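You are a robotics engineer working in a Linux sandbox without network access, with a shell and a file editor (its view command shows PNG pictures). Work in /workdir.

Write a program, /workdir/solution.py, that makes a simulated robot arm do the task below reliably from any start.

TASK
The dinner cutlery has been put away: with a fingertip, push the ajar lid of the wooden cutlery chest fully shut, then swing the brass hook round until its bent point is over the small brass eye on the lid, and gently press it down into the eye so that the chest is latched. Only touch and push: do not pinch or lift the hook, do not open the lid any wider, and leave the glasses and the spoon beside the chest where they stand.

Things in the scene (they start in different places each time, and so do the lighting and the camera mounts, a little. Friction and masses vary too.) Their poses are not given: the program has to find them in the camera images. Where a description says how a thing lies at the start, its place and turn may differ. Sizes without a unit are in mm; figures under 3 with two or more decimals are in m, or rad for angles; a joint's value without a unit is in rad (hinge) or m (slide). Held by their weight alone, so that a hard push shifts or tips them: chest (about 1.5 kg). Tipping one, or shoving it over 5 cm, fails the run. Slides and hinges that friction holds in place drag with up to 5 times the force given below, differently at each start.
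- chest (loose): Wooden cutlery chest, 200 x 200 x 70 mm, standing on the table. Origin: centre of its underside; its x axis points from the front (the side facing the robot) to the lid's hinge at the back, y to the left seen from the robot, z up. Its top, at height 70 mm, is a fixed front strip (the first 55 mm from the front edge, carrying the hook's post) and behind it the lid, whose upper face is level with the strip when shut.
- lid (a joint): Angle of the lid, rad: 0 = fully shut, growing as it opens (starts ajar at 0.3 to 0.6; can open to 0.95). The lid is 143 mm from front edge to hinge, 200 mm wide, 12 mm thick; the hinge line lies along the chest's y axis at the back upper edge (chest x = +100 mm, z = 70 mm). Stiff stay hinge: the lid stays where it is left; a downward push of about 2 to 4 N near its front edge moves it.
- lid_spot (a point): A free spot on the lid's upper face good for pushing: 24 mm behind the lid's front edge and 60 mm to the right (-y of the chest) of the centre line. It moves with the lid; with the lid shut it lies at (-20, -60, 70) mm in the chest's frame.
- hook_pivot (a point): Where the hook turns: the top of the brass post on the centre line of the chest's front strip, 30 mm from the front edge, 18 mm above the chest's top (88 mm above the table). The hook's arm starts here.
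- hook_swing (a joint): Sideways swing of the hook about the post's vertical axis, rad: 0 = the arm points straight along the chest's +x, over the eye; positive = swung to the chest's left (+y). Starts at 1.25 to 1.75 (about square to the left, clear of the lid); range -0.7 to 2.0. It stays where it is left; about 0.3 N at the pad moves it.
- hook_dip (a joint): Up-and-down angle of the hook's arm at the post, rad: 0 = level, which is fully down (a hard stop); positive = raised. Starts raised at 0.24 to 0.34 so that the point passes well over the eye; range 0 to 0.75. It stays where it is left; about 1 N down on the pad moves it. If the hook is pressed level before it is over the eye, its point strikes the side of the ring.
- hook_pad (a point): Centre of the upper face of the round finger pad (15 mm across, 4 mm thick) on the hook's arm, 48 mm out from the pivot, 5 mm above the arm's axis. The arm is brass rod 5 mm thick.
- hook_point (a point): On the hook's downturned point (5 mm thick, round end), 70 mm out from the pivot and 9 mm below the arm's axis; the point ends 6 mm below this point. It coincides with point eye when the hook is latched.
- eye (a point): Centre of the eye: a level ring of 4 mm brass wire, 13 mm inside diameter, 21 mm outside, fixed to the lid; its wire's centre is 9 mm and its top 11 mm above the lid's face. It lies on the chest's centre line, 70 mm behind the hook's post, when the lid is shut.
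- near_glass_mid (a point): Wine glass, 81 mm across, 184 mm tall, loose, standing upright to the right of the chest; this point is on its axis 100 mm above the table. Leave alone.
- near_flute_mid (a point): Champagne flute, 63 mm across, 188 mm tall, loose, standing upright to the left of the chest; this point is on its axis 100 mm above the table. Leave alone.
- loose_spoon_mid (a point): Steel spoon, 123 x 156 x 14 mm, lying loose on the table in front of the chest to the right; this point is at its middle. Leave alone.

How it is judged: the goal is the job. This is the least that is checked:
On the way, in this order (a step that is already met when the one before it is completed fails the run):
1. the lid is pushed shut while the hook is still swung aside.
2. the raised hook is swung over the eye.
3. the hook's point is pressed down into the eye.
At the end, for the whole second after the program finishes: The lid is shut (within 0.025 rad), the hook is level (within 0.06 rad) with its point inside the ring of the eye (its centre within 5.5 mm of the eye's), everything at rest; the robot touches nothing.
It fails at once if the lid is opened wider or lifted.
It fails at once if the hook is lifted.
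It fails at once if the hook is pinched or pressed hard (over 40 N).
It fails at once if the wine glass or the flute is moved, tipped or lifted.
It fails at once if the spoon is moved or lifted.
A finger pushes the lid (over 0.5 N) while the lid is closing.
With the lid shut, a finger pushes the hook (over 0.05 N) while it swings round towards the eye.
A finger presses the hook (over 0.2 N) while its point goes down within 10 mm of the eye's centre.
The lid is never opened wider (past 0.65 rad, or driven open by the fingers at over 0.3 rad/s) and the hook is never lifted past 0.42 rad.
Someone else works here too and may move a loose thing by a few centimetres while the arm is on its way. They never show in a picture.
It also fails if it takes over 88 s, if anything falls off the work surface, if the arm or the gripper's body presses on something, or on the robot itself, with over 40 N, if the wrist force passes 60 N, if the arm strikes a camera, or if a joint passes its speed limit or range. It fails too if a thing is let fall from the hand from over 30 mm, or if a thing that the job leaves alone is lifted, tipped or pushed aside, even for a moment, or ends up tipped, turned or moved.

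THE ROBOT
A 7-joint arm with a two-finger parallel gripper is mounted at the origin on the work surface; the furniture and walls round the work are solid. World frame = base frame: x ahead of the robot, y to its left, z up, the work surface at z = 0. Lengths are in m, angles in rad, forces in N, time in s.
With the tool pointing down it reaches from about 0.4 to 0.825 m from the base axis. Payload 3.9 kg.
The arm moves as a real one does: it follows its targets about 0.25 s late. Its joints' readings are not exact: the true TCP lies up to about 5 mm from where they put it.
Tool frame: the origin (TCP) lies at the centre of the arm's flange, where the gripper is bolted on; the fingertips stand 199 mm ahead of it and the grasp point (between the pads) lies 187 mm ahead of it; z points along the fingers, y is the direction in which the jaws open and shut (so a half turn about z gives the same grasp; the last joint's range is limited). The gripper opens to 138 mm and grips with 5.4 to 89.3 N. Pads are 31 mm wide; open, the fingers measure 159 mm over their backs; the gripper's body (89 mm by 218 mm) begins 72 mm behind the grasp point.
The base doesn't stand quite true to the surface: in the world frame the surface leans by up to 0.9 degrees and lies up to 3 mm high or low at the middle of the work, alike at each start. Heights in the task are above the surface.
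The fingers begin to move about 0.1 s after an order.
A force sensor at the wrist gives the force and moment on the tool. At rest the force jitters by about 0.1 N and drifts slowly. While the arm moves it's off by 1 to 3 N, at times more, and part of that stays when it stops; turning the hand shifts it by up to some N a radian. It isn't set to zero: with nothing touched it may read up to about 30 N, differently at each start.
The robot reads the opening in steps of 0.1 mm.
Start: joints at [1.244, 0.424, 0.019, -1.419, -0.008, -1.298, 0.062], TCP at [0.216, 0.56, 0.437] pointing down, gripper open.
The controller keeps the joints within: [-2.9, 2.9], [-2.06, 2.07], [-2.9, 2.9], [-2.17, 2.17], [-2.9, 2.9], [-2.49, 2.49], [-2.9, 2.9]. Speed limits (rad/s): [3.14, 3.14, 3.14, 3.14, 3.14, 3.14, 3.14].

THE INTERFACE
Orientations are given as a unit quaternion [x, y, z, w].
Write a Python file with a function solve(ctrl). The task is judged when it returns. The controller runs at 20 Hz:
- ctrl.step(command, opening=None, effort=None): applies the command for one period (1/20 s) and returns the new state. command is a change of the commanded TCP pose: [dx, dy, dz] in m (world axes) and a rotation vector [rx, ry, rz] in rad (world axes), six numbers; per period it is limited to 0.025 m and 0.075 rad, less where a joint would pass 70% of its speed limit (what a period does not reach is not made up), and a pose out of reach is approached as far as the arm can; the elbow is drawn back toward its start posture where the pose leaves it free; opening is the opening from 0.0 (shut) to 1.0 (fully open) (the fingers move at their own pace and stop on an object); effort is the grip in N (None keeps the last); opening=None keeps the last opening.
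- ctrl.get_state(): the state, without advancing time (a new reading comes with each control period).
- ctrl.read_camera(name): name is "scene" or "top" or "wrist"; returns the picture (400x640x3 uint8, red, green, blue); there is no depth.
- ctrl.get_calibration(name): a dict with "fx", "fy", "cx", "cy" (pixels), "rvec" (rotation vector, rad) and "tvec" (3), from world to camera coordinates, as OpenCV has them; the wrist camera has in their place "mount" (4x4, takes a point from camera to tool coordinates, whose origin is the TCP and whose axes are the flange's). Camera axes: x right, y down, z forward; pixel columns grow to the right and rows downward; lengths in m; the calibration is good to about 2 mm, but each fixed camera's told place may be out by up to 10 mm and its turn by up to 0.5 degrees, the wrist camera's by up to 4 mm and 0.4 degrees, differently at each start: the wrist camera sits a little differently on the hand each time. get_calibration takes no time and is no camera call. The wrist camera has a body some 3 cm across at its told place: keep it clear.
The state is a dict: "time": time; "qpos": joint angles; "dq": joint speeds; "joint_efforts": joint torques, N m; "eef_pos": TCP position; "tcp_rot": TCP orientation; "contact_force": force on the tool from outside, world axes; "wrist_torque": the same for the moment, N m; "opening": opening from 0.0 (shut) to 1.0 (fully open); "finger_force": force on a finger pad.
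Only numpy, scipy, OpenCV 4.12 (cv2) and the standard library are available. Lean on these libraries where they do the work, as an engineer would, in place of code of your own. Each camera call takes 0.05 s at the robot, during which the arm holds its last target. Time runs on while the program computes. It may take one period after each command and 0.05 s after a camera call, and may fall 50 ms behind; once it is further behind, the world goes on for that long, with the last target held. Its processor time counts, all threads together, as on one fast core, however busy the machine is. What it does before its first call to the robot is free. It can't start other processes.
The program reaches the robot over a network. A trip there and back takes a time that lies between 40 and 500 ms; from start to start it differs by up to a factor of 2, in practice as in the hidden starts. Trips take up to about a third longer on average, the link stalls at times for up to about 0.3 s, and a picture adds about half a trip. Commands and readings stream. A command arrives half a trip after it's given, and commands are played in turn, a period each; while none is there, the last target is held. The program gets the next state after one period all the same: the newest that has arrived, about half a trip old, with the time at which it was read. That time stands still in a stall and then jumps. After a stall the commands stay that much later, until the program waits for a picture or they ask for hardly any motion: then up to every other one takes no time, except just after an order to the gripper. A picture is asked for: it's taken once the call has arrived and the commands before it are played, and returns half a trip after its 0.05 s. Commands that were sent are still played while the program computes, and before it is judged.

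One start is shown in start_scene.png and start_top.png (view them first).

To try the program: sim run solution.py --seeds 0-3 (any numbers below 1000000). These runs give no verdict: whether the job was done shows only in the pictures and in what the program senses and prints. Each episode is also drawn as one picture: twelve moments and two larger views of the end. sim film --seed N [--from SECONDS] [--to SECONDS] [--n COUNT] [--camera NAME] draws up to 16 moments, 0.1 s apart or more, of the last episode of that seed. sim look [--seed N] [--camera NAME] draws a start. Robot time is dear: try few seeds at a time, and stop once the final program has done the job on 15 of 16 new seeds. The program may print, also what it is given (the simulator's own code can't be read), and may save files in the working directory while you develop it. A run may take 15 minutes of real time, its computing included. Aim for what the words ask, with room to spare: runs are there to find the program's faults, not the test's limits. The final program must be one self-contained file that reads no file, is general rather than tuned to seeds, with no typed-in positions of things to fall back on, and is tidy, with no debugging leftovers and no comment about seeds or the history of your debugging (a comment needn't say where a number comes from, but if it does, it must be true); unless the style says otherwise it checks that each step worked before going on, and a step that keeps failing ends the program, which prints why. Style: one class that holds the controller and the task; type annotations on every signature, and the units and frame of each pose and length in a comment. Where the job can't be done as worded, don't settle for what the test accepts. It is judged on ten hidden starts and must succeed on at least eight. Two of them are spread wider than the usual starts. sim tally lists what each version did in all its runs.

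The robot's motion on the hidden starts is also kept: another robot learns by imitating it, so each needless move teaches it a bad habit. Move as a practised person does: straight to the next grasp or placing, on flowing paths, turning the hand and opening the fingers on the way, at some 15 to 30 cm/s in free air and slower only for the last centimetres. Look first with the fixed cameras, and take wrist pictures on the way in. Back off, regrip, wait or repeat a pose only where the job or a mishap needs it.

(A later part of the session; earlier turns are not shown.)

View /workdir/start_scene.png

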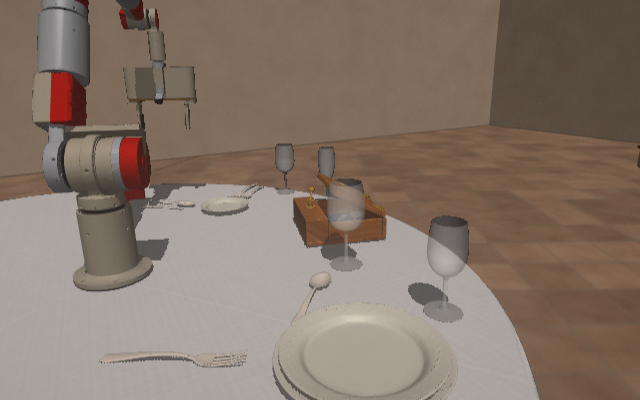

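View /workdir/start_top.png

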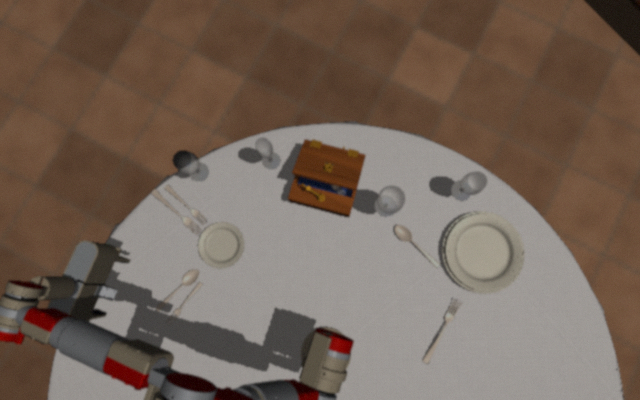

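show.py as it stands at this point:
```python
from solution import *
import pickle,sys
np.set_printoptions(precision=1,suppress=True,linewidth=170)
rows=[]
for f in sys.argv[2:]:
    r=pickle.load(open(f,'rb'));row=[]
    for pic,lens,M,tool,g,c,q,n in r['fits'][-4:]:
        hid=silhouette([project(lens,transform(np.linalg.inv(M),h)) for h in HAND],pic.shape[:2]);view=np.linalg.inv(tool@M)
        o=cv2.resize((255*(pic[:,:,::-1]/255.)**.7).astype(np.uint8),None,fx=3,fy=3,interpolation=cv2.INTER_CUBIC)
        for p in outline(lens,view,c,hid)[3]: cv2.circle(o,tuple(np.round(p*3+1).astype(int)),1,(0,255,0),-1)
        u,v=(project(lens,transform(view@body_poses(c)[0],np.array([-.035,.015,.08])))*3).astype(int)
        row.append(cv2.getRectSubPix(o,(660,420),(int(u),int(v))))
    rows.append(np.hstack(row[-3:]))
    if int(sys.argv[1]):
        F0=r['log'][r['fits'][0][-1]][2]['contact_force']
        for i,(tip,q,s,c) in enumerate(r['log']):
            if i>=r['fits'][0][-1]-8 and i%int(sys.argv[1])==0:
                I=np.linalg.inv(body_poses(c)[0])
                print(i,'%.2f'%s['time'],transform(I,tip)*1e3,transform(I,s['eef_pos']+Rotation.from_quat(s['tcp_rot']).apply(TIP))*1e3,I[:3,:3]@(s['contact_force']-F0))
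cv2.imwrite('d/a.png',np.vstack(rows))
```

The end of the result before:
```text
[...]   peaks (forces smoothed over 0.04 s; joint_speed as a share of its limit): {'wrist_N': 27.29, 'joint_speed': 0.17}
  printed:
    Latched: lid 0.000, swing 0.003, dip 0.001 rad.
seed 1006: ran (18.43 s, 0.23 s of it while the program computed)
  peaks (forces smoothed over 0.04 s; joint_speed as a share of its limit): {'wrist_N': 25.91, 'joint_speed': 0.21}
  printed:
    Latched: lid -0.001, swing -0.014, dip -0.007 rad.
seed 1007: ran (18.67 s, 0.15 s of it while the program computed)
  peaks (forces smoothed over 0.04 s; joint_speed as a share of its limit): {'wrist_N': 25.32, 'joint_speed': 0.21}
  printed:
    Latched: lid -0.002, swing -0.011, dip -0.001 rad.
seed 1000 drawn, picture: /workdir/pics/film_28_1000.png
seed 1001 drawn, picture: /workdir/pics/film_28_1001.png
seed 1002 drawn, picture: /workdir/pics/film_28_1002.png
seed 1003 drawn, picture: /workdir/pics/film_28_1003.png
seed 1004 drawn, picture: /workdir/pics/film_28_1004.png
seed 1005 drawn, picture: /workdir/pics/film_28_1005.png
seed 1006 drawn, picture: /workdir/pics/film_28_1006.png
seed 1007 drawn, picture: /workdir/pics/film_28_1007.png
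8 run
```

```bash
cd /workdir; cat solution.py devtail.py > dev.py; sim run dev.py --seeds 1001 | tee d/o.txt; f=$(grep -o 'd/r_.*pkl' d/o.txt); python3 show.py 2 $f | tail -42
```

View /workdir/d/a.png

```text
seed 1001: ran (18.63 s, 0.35 s of it while the program computed)
  peaks (forces smoothed over 0.04 s; joint_speed as a share of its limit): {'wrist_N': 29.35, 'joint_speed': 0.18}
  printed:
    mount [ 2.7 -0.7  1.1] 1.0
    top [ 518. -102.  260.]
    t=4.7 [ 523.2  -91.2   -1.9    4.5  -11.2  257.7  332.1 1353.6  279.4] [92. 98. 97.] cpu 0.12
      push height 2.3
    t=9.3 [ 520.5  -91.1   -1.1    5.5  -11.5  253.9   -0.5 1343.8  257.5] [98. 98. 99.] cpu 0.07
    t=13.4 [523.8 -88.1  -1.5  10.4  -9.  262.6   2.6  27.1 274.1] [96. 97. 94.] cpu 0.13
      push height 1.5
    t=17.3 [523.6 -89.7  -0.7   9.3  -9.3 259.3  -0.7  26.6  28.2] [ 99.  98. 100.] cpu 0.12
    Latched: lid -0.001, swing 0.027, dip 0.028 rad.
    d/r_6168238407.pkl
seed 1001 drawn, picture: /workdir/pics/film_29_1001.png
1 run
212 12.13 [-34.5  33.8 109.5] [-33.4  23.   87. ] [-0.  -0.5  0.2]
214 12.23 [-34.3  32.  119.5] [-32.5  24.5  87.3] [ 0.  -1.1 -0.8]
216 12.34 [-33.7  26.9 124.2] [-30.3  26.3  91.5] [ 1.4 -0.9 -0.9]
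218 12.44 [-32.8  20.  125. ] [-34.4  30.8  97.8] [ 0.3 -0.1  0. ]
220 12.54 [-32.2  15.  125. ] [-38.7  35.  106. ] [-1.7  0.1  0.7]
222 12.64 [-32.   13.2 125. ] [-35.3  33.4 114.6] [0.  0.5 0.5]
224 12.74 [-32.  13. 125.] [-31.9  27.3 120.2] [ 0.5 -0.7  0.2]
226 12.83 [-32.  13. 125.] [-32.2  22.  123. ] [-0.6  0.2  0.7]
228 12.94 [-32.  13. 125.] [-31.9  16.4 125.5] [ 0.6 -0.7  0.9]
230 13.03 [-32.  13. 125.] [-32.3  13.2 126.4] [ 0.2 -0.1 -0.5]
232 13.55 [-36.   11.9 125.1] [-35.2  12.7 125.9] [ 0.1  0.  -0.1]
234 13.65 [-36.   11.9 123.5] [-35.1  13.1 125.7] [ 0.4 -0.3  0.1]
236 13.74 [-36.   11.9 120.3] [-35.   13.2 125.6] [ 0.2 -0.1 -0.1]
238 13.85 [-36.   11.9 116.3] [-35.1  13.  125.5] [ 0.3 -0.3  0.1]
240 13.94 [-36.   11.9 112.3] [-35.2  12.7 125. ] [ 0.2 -0.3  0.3]
242 14.03 [-36.   11.9 108.3] [-34.1  11.7 124. ] [0.1 0.1 0.4]
244 14.13 [-36.   11.9 104.4] [-32.2  10.5 122.3] [ 0.7  0.4 -0.3]
246 14.24 [-36.   11.9 101.1] [-32.7  10.4 118.3] [-0.3 -0.4  0. ]
248 14.33 [-36.   11.9  98.8] [-33.8  10.7 114.2] [ 0.5 -0.4  0.4]
250 14.43 [-36.   11.9  97.1] [-34.7  10.9 110. ] [ 0.1 -0.2  0.3]
252 14.53 [-36.   11.9  95.7] [-34.   10.9 106.9] [ 0.6 -1.   1.5]
254 14.65 [-36.   11.9  94.6] [-34.5  11.6 102.7] [1.6 0.1 1.2]
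256 14.73 [-36.   11.9  94.1] [-34.9  11.6 100.6] [1.  0.2 1.2]
258 14.85 [-36.   11.9  94. ] [-35.2  11.5  98.3] [1.9 0.1 1.4]
260 14.94 [-36.   11.9  93.8] [-35.4  11.5  96.8] [ 1.3 -0.4  1.4]
262 15.04 [-36.   11.9  93.3] [-35.5  11.5  95.6] [1.5 0.2 1.4]
264 15.15 [-36.   11.9  92.8] [-35.5  11.5  94.9] [ 1.6 -0.1  2.3]
266 15.25 [-36.   11.9  92.3] [-35.5  11.4  94.7] [1.4 0.3 4.1]
268 15.35 [-36.   11.9  91.8] [-35.5  11.4  94.5] [0.9 0.6 6. ]
270 15.44 [-36.   11.9  92. ] [-35.4  11.4  94.3] [0.6 0.5 7.6]
272 15.54 [-36.   11.9  93.6] [-35.4  11.3  94.1] [0.3 0.6 9.6]
274 15.65 [-36.   11.9  97.1] [-35.4  11.   93.9] [ 0.   0.5 11. ]
276 15.72 [-36.   11.9 103.2] [-35.4  10.9  93.9] [ 0.1  0.7 11.4]
278 15.85 [-35.9  12.3 112.7] [-35.4  10.9  93.9] [ 0.1  0.6 11.8]
280 15.93 [-35.4  14.5 124.8] [-35.4  10.9  93.9] [ 0.6  0.5 11.7]
282 16.04 [-34.3  19.3 137.8] [-35.6  11.2  94.3] [ 4.3 -1.2  7.7]
284 16.14 [-33.1  25.1 149.9] [-43.   14.4  96. ] [-1.4 -0.3 -2.8]
286 16.25 [-32.3  28.8 157.5] [-42.8  13.1 106.5] [0.7 0.  0.1]
288 16.33 [-32.   29.9 159.9] [-38.4  10.8 117.9] [ 1.8 -0.4  1.2]
290 16.45 [-32.  30. 160.] [-37.4  14.5 133.3] [-0.4 -1.1  0.4]
292 16.54 [-32.  30. 160.] [-34.   21.6 144. ] [-0.3 -0.1  0.5]
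294 16.62 [-32.  30. 160.] [-31.8  27.4 150.5] [-0.6  0.2  0. ]
```

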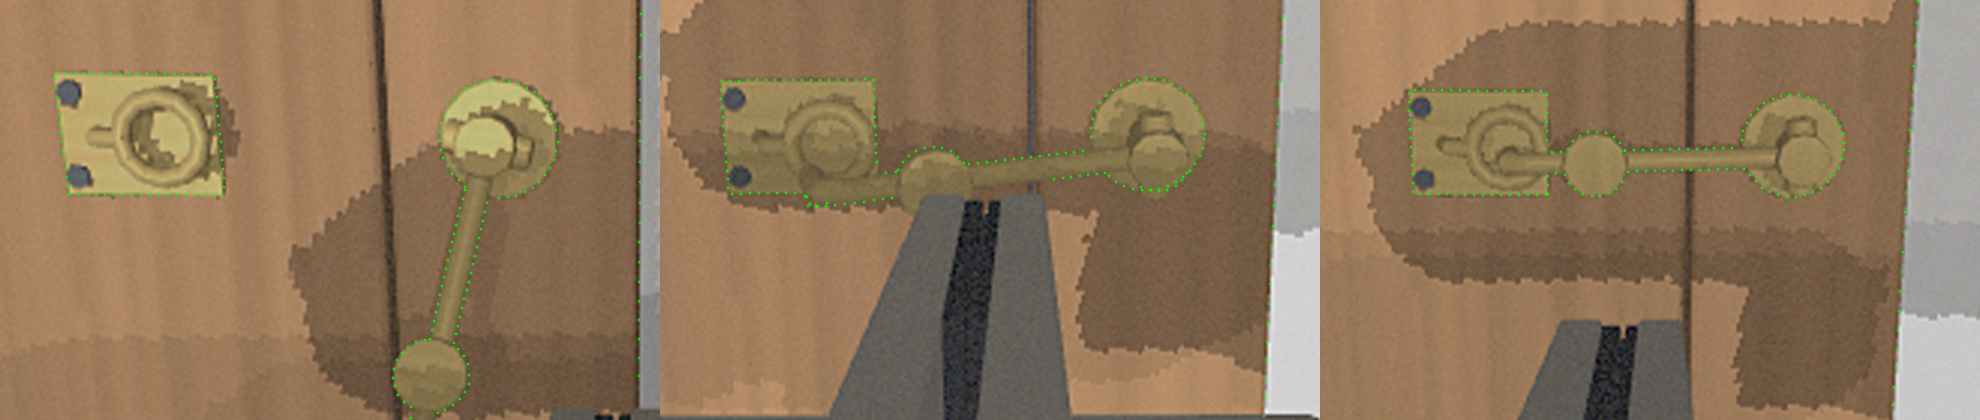

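```bash
cd /workdir; sim run solution.py --seeds 1008-1015 | grep -v drawn; python3 -c "
import cv2,glob,numpy as np
o=[];t=[]
for s in range(1000,1016):
    f=sorted(glob.glob(f'pics/film_*_{s}.png'))[0];im=cv2.imread(f)
    o.append(cv2.resize(im[810:930,180:420],None,fx=2,fy=2,interpolation=cv2.INTER_CUBIC));t.append(cv2.resize(im[780:1020,740:1100],(480,320)))
cv2.imwrite('d/a.png',np.vstack([np.hstack(o[i*4:i*4+4]) for i in range(4)]));cv2.imwrite('d/b.png',np.vstack([np.hstack(t[i*4:i*4+4]) for i in range(4)]))"; sim film --seed 1012 --from 3 --to 18 --n 16; sim tally
```

View /workdir/d/a.png

View /workdir/d/b.png

```text
seed 1008: ran (18.95 s, 0.2 s of it while the program computed)
  peaks (forces smoothed over 0.04 s; joint_speed as a share of its limit): {'wrist_N': 30.36, 'joint_speed': 0.17}
  printed:
    Latched: lid -0.004, swing -0.015, dip 0.020 rad.
seed 1009: ran (19.36 s, 0.39 s of it while the program computed)
  peaks (forces smoothed over 0.04 s; joint_speed as a share of its limit): {'wrist_N': 26.2, 'joint_speed': 0.18}
  printed:
    Latched: lid -0.002, swing 0.017, dip 0.004 rad.
seed 1010: ran (19.35 s, 0.41 s of it while the program computed)
  peaks (forces smoothed over 0.04 s; joint_speed as a share of its limit): {'wrist_N': 27.83, 'joint_speed': 0.17}
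  printed:
    Latched: lid -0.000, swing -0.025, dip 0.019 rad.
seed 1011: ran (24.2 s, 0.33 s of it while the program computed)
  peaks (forces smoothed over 0.04 s; joint_speed as a share of its limit): {'wrist_N': 40.03, 'joint_speed': 0.18}
  printed:
    Latched: lid 0.002, swing 0.006, dip -0.004 rad.
seed 1012: ran (18.28 s, 0.13 s of it while the program computed)
  peaks (forces smoothed over 0.04 s; joint_speed as a share of its limit): {'wrist_N': 27.61, 'joint_speed': 0.17}
  printed:
    Latched: lid -0.001, swing 0.037, dip 0.008 rad.
seed 1013: ran (18.74 s, 0.34 s of it while the program computed)
  peaks (forces smoothed over 0.04 s; joint_speed as a share of its limit): {'wrist_N': 25.27, 'joint_speed': 0.18}
  printed:
    Latched: lid -0.002, swing -0.044, dip 0.001 rad.
seed 1014: ran (18.25 s, 0.35 s of it while the program computed)
  peaks (forces smoothed over 0.04 s; joint_speed as a share of its limit): {'wrist_N': 27.3, 'joint_speed': 0.17}
  printed:
    Latched: lid -0.002, swing 0.010, dip 0.029 rad.
seed 1015: ran (18.2 s, 0.33 s of it while the program computed)
  peaks (forces smoothed over 0.04 s; joint_speed as a share of its limit): {'wrist_N': 18.84, 'joint_speed': 0.2}
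  printed:
    Latched: lid -0.001, swing 0.006, dip -0.001 rad.
8 run
picture: /workdir/pics/part_0_1012.png
version 1, probe0.py: 2 runs, on seeds 0-1; peak wrist force 1 N, highest fall 0 mm, largest shift of a thing to be left alone 0 mm
version 2, probe1.py: 2 runs, on seeds 0-1; peak wrist force 36 N, highest fall 0 mm, largest shift of a thing to be left alone 0 mm
version 3, dev.py: 2 runs, on seeds 0-1; peak wrist force 29 N, highest fall 0 mm, largest shift of a thing to be left alone 0 mm
version 4, dev.py: 4 runs, on seeds 11,20,25,41; peak wrist force 27 N, highest fall 0 mm, largest shift of a thing to be left alone 1 mm
version 5, dev.py: 4 runs, on seeds 41,79,106,111; peak wrist force 28 N, highest fall 0 mm, largest shift of a thing to be left alone 0 mm
version 6, dev.py: 4 runs, on seeds 2-4,79; peak wrist force 26 N, highest fall 0 mm, largest shift of a thing to be left alone 0 mm
version 7, devA.py: 1 runs, on seeds 5; peak wrist force 24 N, highest fall 0 mm, largest shift of a thing to be left alone 0 mm
version 8, devB.py: 1 runs, on seeds 6; peak wrist force 24 N, highest fall 0 mm, largest shift of a thing to be left alone 0 mm
version 9, solution.py as it stands: 16 runs, on seeds 1000-1015; peak wrist force 40 N, highest fall 0 mm, largest shift of a thing to be left alone 0 mm
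version 10, dev.py: 1 runs, on seeds 1001; peak wrist force 29 N, highest fall 0 mm, largest shift of a thing to be left alone 0 mm
```

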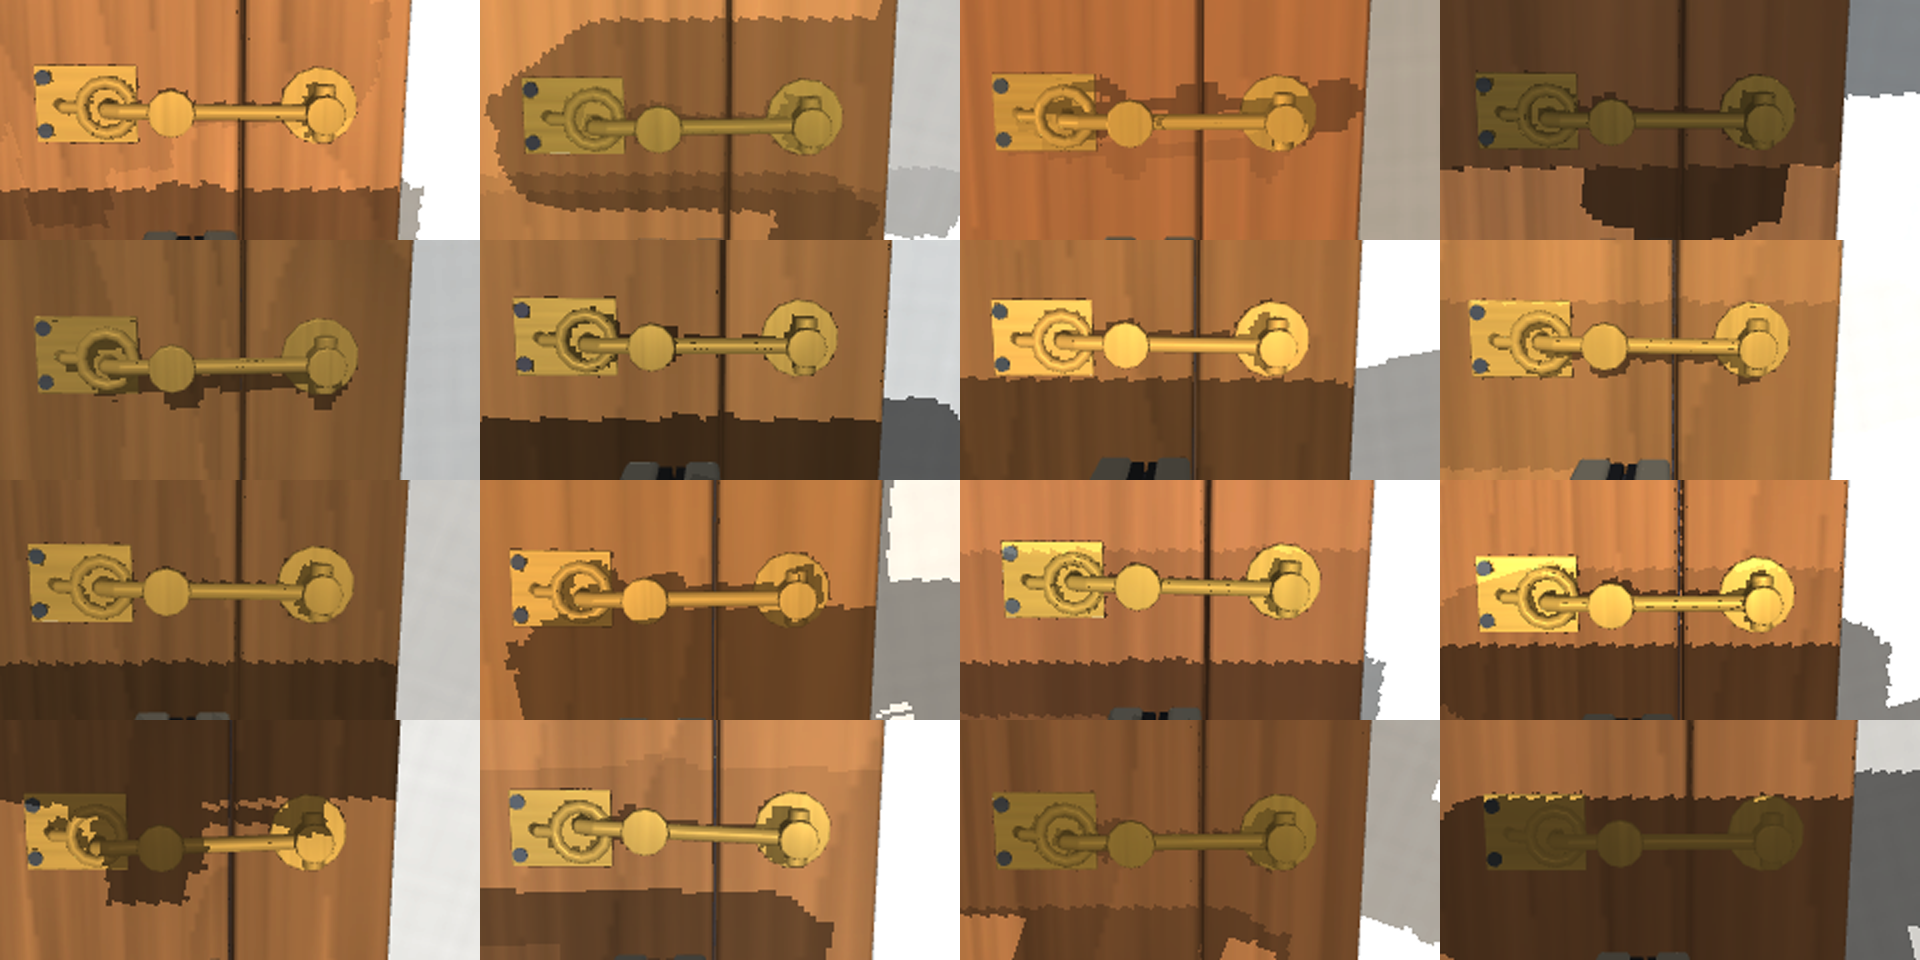

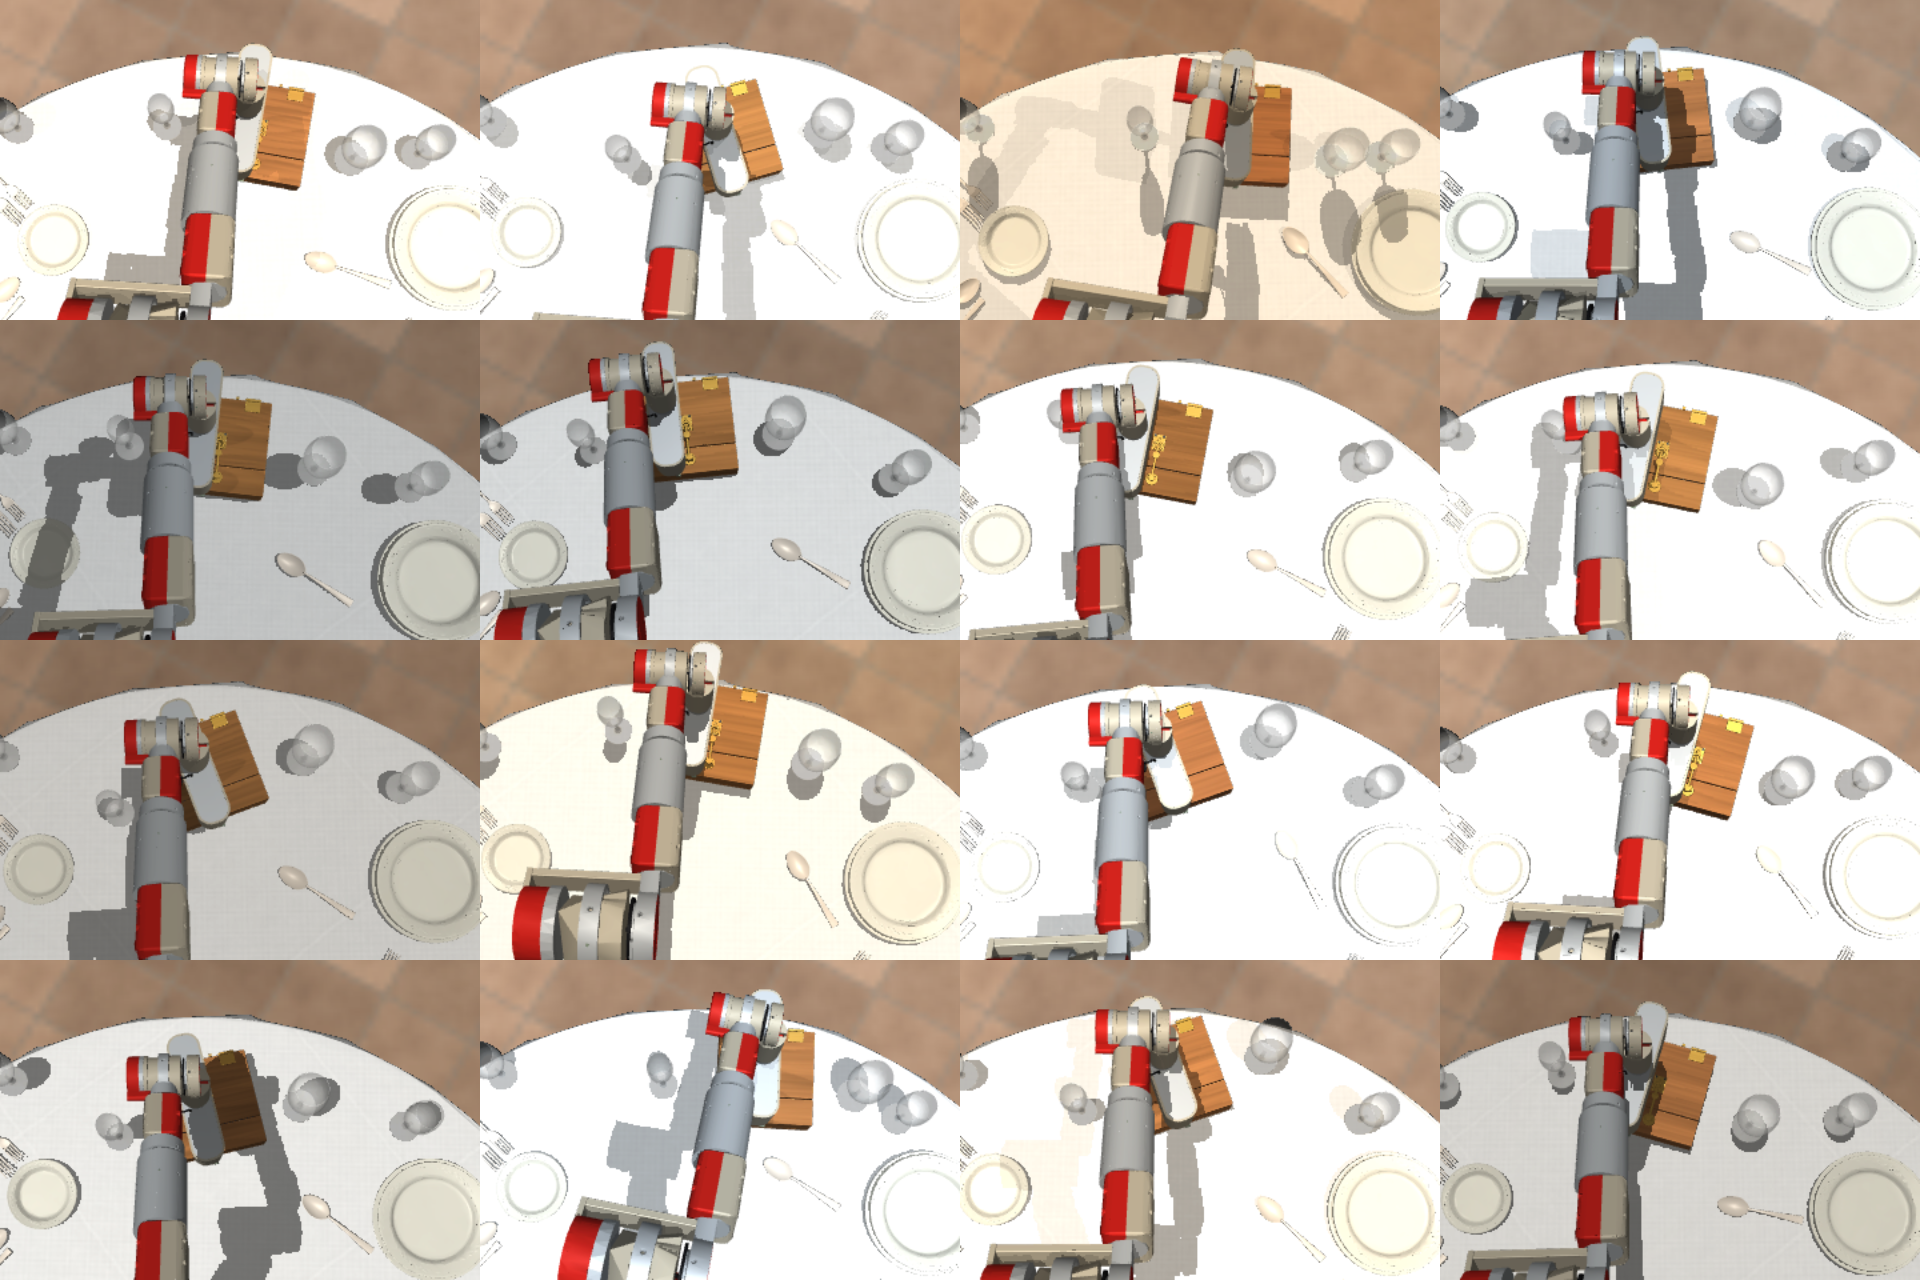

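```bash
cd /workdir; sim run dev.py --seeds 1011 | tee d/o.txt; f=$(grep -o 'd/r_.*pkl' d/o.txt); python3 show.py 3 $f | head -75;  python3 -c "
import pickle,cv2,numpy as np
r=pickle.load(open('$f','rb'));cv2.imwrite('d/b.png',np.hstack([x[0][:,:,::-1] for x in r['fits'][:3]]))"
```

View /workdir/d/b.png

```text
seed 1011: ran (24.36 s, 0.5 s of it while the program computed)
  peaks (forces smoothed over 0.04 s; joint_speed as a share of its limit): {'wrist_N': 40.16, 'joint_speed': 0.18}
  printed:
    mount [1.6 2.4 0.2] 1.0
    top [ 566. -102. -280.]
    t=4.7 [ 553.  -102.1   -0.8    1.6   -5.5 -286.3  336.2 1454.3  272.7] [96. 97. 97.] cpu 0.12
      push height 1.2
    t=9.7 [ 557.6 -102.4   -5.2   -7.1  -41.1 -288.    26.6 1427.6  271. ] [95. 97. 74.] cpu 0.13
      push height 5.5
    t=14.7 [ 558.  -102.6   -5.3   -3.3  -44.1 -288.8   23.2 1429.4  273.3] [94. 93. 75.] cpu 0.12
    t=18.8 [ 554.  -102.8   -0.     2.7  -11.  -289.1    7.3    6.3  271.5] [94. 96. 98.] cpu 0.08
      push height 0.1
    t=23.0 [ 553.3 -104.6    1.9    1.2   -7.7 -291.4    1.8    6.8   -5.7] [ 99.  97. 100.] cpu 0.08
    Latched: lid 0.002, swing 0.007, dip -0.006 rad.
    d/r_6363480078.pkl
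seed 1011 drawn, picture: /workdir/pics/film_38_1011.png
1 run
66 3.90 [  5.  -5. 215.] [  2.7  29.9 226.3] [1.7 0.3 0.4]
69 4.06 [  5.  -5. 215.] [  5.7   5.9 223.7] [-1.1 -1.4  0.1]
72 4.21 [  5.  -5. 215.] [  5.9  -2.  219.3] [-0.   0.1  0.3]
75 4.76 [ 18.3  -1.3 214.7] [ 18.9  -0.6 214.9] [-0.1  0.5 -0.2]
78 4.91 [ 16.1  -9.1 203.9] [ 18.9  -0.7 215.5] [-0.2  0.4 -0. ]
81 5.05 [ 11.8 -23.9 183.3] [ 18.8  -0.7 215.1] [-0.1  0.4 -0.1]
84 5.21 [  7.3 -39.4 161.7] [ 17.3  -1.3 208.8] [-0.9  0.7  0.6]
87 5.23 [  3.8 -51.5 140. ] [ 16.8  -1.3 206.8] [-2.2  3.1  0.9]
90 5.50 [  1.7 -54.9 121.3] [ 10.8 -29.1 178.9] [-0.8  0.4 -2.1]
93 5.62 [ -1.4 -55.  109.4] [  9.4 -40.2 171.6] [-0.9 -0.2 -0.2]
96 5.81 [ -4.5 -55.   99.3] [  7.1 -42.9 155.8] [ 0.1  1.1 -0.4]
99 5.94 [ -6.6 -55.   89.1] [  4.7 -47.7 139.1] [0.3 0.1 0.4]
102 6.11 [ -7.8 -55.   79.9] [  1.5 -56.9 121. ] [ 0.4  1.  -1.6]
105 6.24 [ -8.2 -55.   74.2] [ -1.  -57.  110.1] [ 0.4  1.2 -0.9]
108 6.40 [ -8.3 -55.   71.9] [ -3.8 -56.9 100.5] [-0.7 -0.6  6.8]
111 6.53 [ -8.3 -55.   71.7] [ -5.6 -56.9  91.6] [ 0.1 -0.5  6.6]
114 6.69 [ -8.3 -55.   71.2] [ -6.8 -56.8  82.7] [-0.4 -0.4  6.5]
117 6.86 [ -8.3 -55.   70.4] [ -7.3 -56.9  76.8] [-0.1 -0.3  6.9]
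120 7.01 [ -8.3 -55.   69.7] [ -7.3 -56.9  74.5] [ 0.2 -0.3  6.2]
123 7.16 [ -8.3 -55.   68.9] [ -7.4 -56.9  72.9] [-0.5 -0.3  6.8]
126 7.30 [ -8.3 -55.   68.2] [ -7.4 -56.9  71.7] [-0.7  0.3  7.4]
129 7.46 [ -8.3 -55.   67.9] [ -7.4 -56.9  71.1] [-0.8  0.9 14.2]
132 7.61 [ -8.9 -53.7  74.5] [ -7.4 -56.9  70.9] [-1.9  0.8 22.3]
135 7.70 [-10.7 -50.2  93.4] [ -7.4 -57.   70.8] [-2.6  0.7 24.6]
138 7.91 [-14.8 -44.  113.1] [ -7.3 -57.   70.8] [-3.6  1.  27.4]
141 8.06 [-28.  -28.  122.6] [ -7.4 -56.9  71.1] [-1.3 -0.3 14.1]
144 8.21 [-47.2  -5.7 125.3] [-10.9 -53.9  75.3] [-0.3  1.1 -1.9]
147 8.35 [-66.7  17.  127.7] [-17.3 -49.3  91.1] [-0.9  0.6 -1.2]
150 8.51 [-86.   39.4 130.1] [-18.9 -42.4 111.5] [-0.1 -1.4 -0.5]
153 8.66 [-99.3  54.9 131.7] [-28.8 -22.2 123. ] [-0.2  1.5 -1.3]
156 8.81 [-102.   58.  132.] [-48.6  -0.7 127. ] [-1.9 -0.2 -0.4]
159 8.93 [-102.   58.  132.] [-64.3  18.  129.7] [0.3 1.3 0.4]
162 9.08 [-102.   58.  132.] [-82.6  40.7 132.2] [-1.   0.3  0. ]
165 9.82 [-99.   54.2 139.9] [-101.3   57.3  140.3] [-0.1  0.5 -0.6]
168 9.97 [-86.9  39.8 138.9] [-101.2   57.1  140.3] [-0.3  0.5 -0.6]
171 10.10 [-69.7  19.3 137.4] [-100.8   55.8  140.3] [-0.2  1.2 -0.8]
174 10.27 [-52.4  -1.3 135.9] [-96.5  45.9 140. ] [-1.4  1.4 -0.5]
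177 10.41 [-35.1 -22.  134.4] [-81.4  31.7 139.3] [-0.2  1.2 -1.1]
180 10.57 [-18.4 -41.9 132.1] [-63.7  11.8 137.5] [ 0.1  1.7 -0.5]
183 10.72 [ -8.7 -53.4 121.4] [-46.8  -9.5 136. ] [-1.1  1.6  0.5]
186 10.85 [ -7.4 -55.  100.8] [-31.6 -28.  134.4] [-1.   1.4  1. ]
189 11.03 [ -7.7 -55.   83.5] [-14.7 -48.7 127.5] [1.1 0.7 0.4]
192 11.16 [ -8.1 -55.   75.5] [-10.2 -55.8 114.7] [-0.1  0.7 -0.8]
195 11.32 [ -8.3 -55.   72.3] [ -2.4 -53.1  97.8] [ 1.7  0.5 -0.6]
198 11.47 [ -8.3 -55.   71.7] [ -5.3 -52.3  84.6] [-0.2  0.9 -0.7]
201 11.61 [ -8.3 -55.   71.2] [ -6.6 -51.9  77.3] [-0.4  0.2 -1.2]
204 11.78 [ -8.3 -55.   70.4] [ -6.8 -51.9  76. ] [-0.3  2.3 11.9]
207 11.93 [ -8.4 -55.   69.7] [ -6.8 -51.9  75.8] [-1.6  2.3 17.2]
210 12.07 [ -8.4 -55.   68.9] [ -6.8 -52.   75.7] [-2.5  2.7 21.4]
213 12.22 [ -8.4 -55.   68.2] [ -6.7 -52.   75.6] [-3.5  2.8 25.2]
216 12.37 [ -8.5 -55.   67.4] [ -6.7 -52.   75.5] [-4.1  3.2 28.6]
219 12.52 [ -8.5 -55.   66.7] [ -6.7 -52.   75.5] [-4.9  3.4 32.1]
222 12.67 [ -8.8 -54.5  69.8] [ -6.7 -52.   75.4] [-5.8  3.5 35.5]
225 12.82 [-10.  -51.9  85.3] [ -6.7 -52.1  75.3] [-6.5  3.6 38.6]
228 12.97 [-12.  -47.9 107. ] [ -6.7 -52.1  75.3] [-6.8  3.4 39.8]
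231 13.12 [-19.2 -38.4 122.8] [ -6.8 -51.9  76.1] [-0.3  1.   4.8]
234 13.27 [-36.3 -18.3 127.1] [-17.2 -51.8  86.8] [ 0.4 -1.2 -1.9]
237 13.43 [-55.8   4.4 128.6] [-15.7 -49.6 107.8] [ 1.9 -0.5 -1.3]
240 13.57 [-75.4  27.1 130. ] [-20.8 -31.7 123.2] [-0.2  0.4  0.6]
243 13.72 [-93.2  47.8 131.4] [-40.6 -10.4 127.6] [ 0.9  1.6 -1.2]
246 13.87 [-101.4   57.3  132. ] [-58.5  10.8 130.1] [-0.1  1.6 -0.4]
249 14.02 [-102.   58.  132.] [-77.3  33.4 131.9] [ 0.6  0.7 -0.2]
252 14.18 [-102.   58.  132.] [-93.   54.  132.9] [-0.5  3.9 -1.4]
255 14.72 [-102.1   58.5  132. ] [-101.9   58.8  132.2] [-0.   0.3 -0. ]
258 14.87 [-99.7  58.9 126. ] [-101.9   59.   132.2] [ 0.1  0.  -0.1]
261 15.02 [-96.9  59.3 107.9] [-101.7   58.5  132.3] [-0.1  0.2 -0.5]
264 15.17 [-93.6  60.1  91.2] [-99.6  58.6 131.9] [-0.9  1.4  0.7]
267 15.30 [-84.   61.5  87.1] [-97.2  59.4 121.9] [0.2 1.4 0.8]
270 15.47 [-72.2  60.8  87. ] [-95.1  59.6 103.3] [-0.   0.6 -0.9]
273 15.62 [-61.   57.2  87. ] [-91.   58.4  90.6] [-1.5  0.9 -0.8]
276 15.75 [-51.   50.8  87. ] [-84.2  57.6  87.4] [-2.2  0.6 -1.3]
279 15.92 [-43.   42.1  87. ] [-70.1  57.2  86.8] [-1.5  0.4 -0.6]
282 16.06 [-37.9  33.   87. ] [-59.1  54.3  86.9] [-1.8  1.1 -0.4]
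285 16.23 [-35.8  27.   87. ] [-48.3  47.   87.1] [-1.7  1.3 -0.6]
288 16.37 [-34.9  23.3  87. ] [-41.7  39.3  87.2] [-1.   1.7 -0.9]
```

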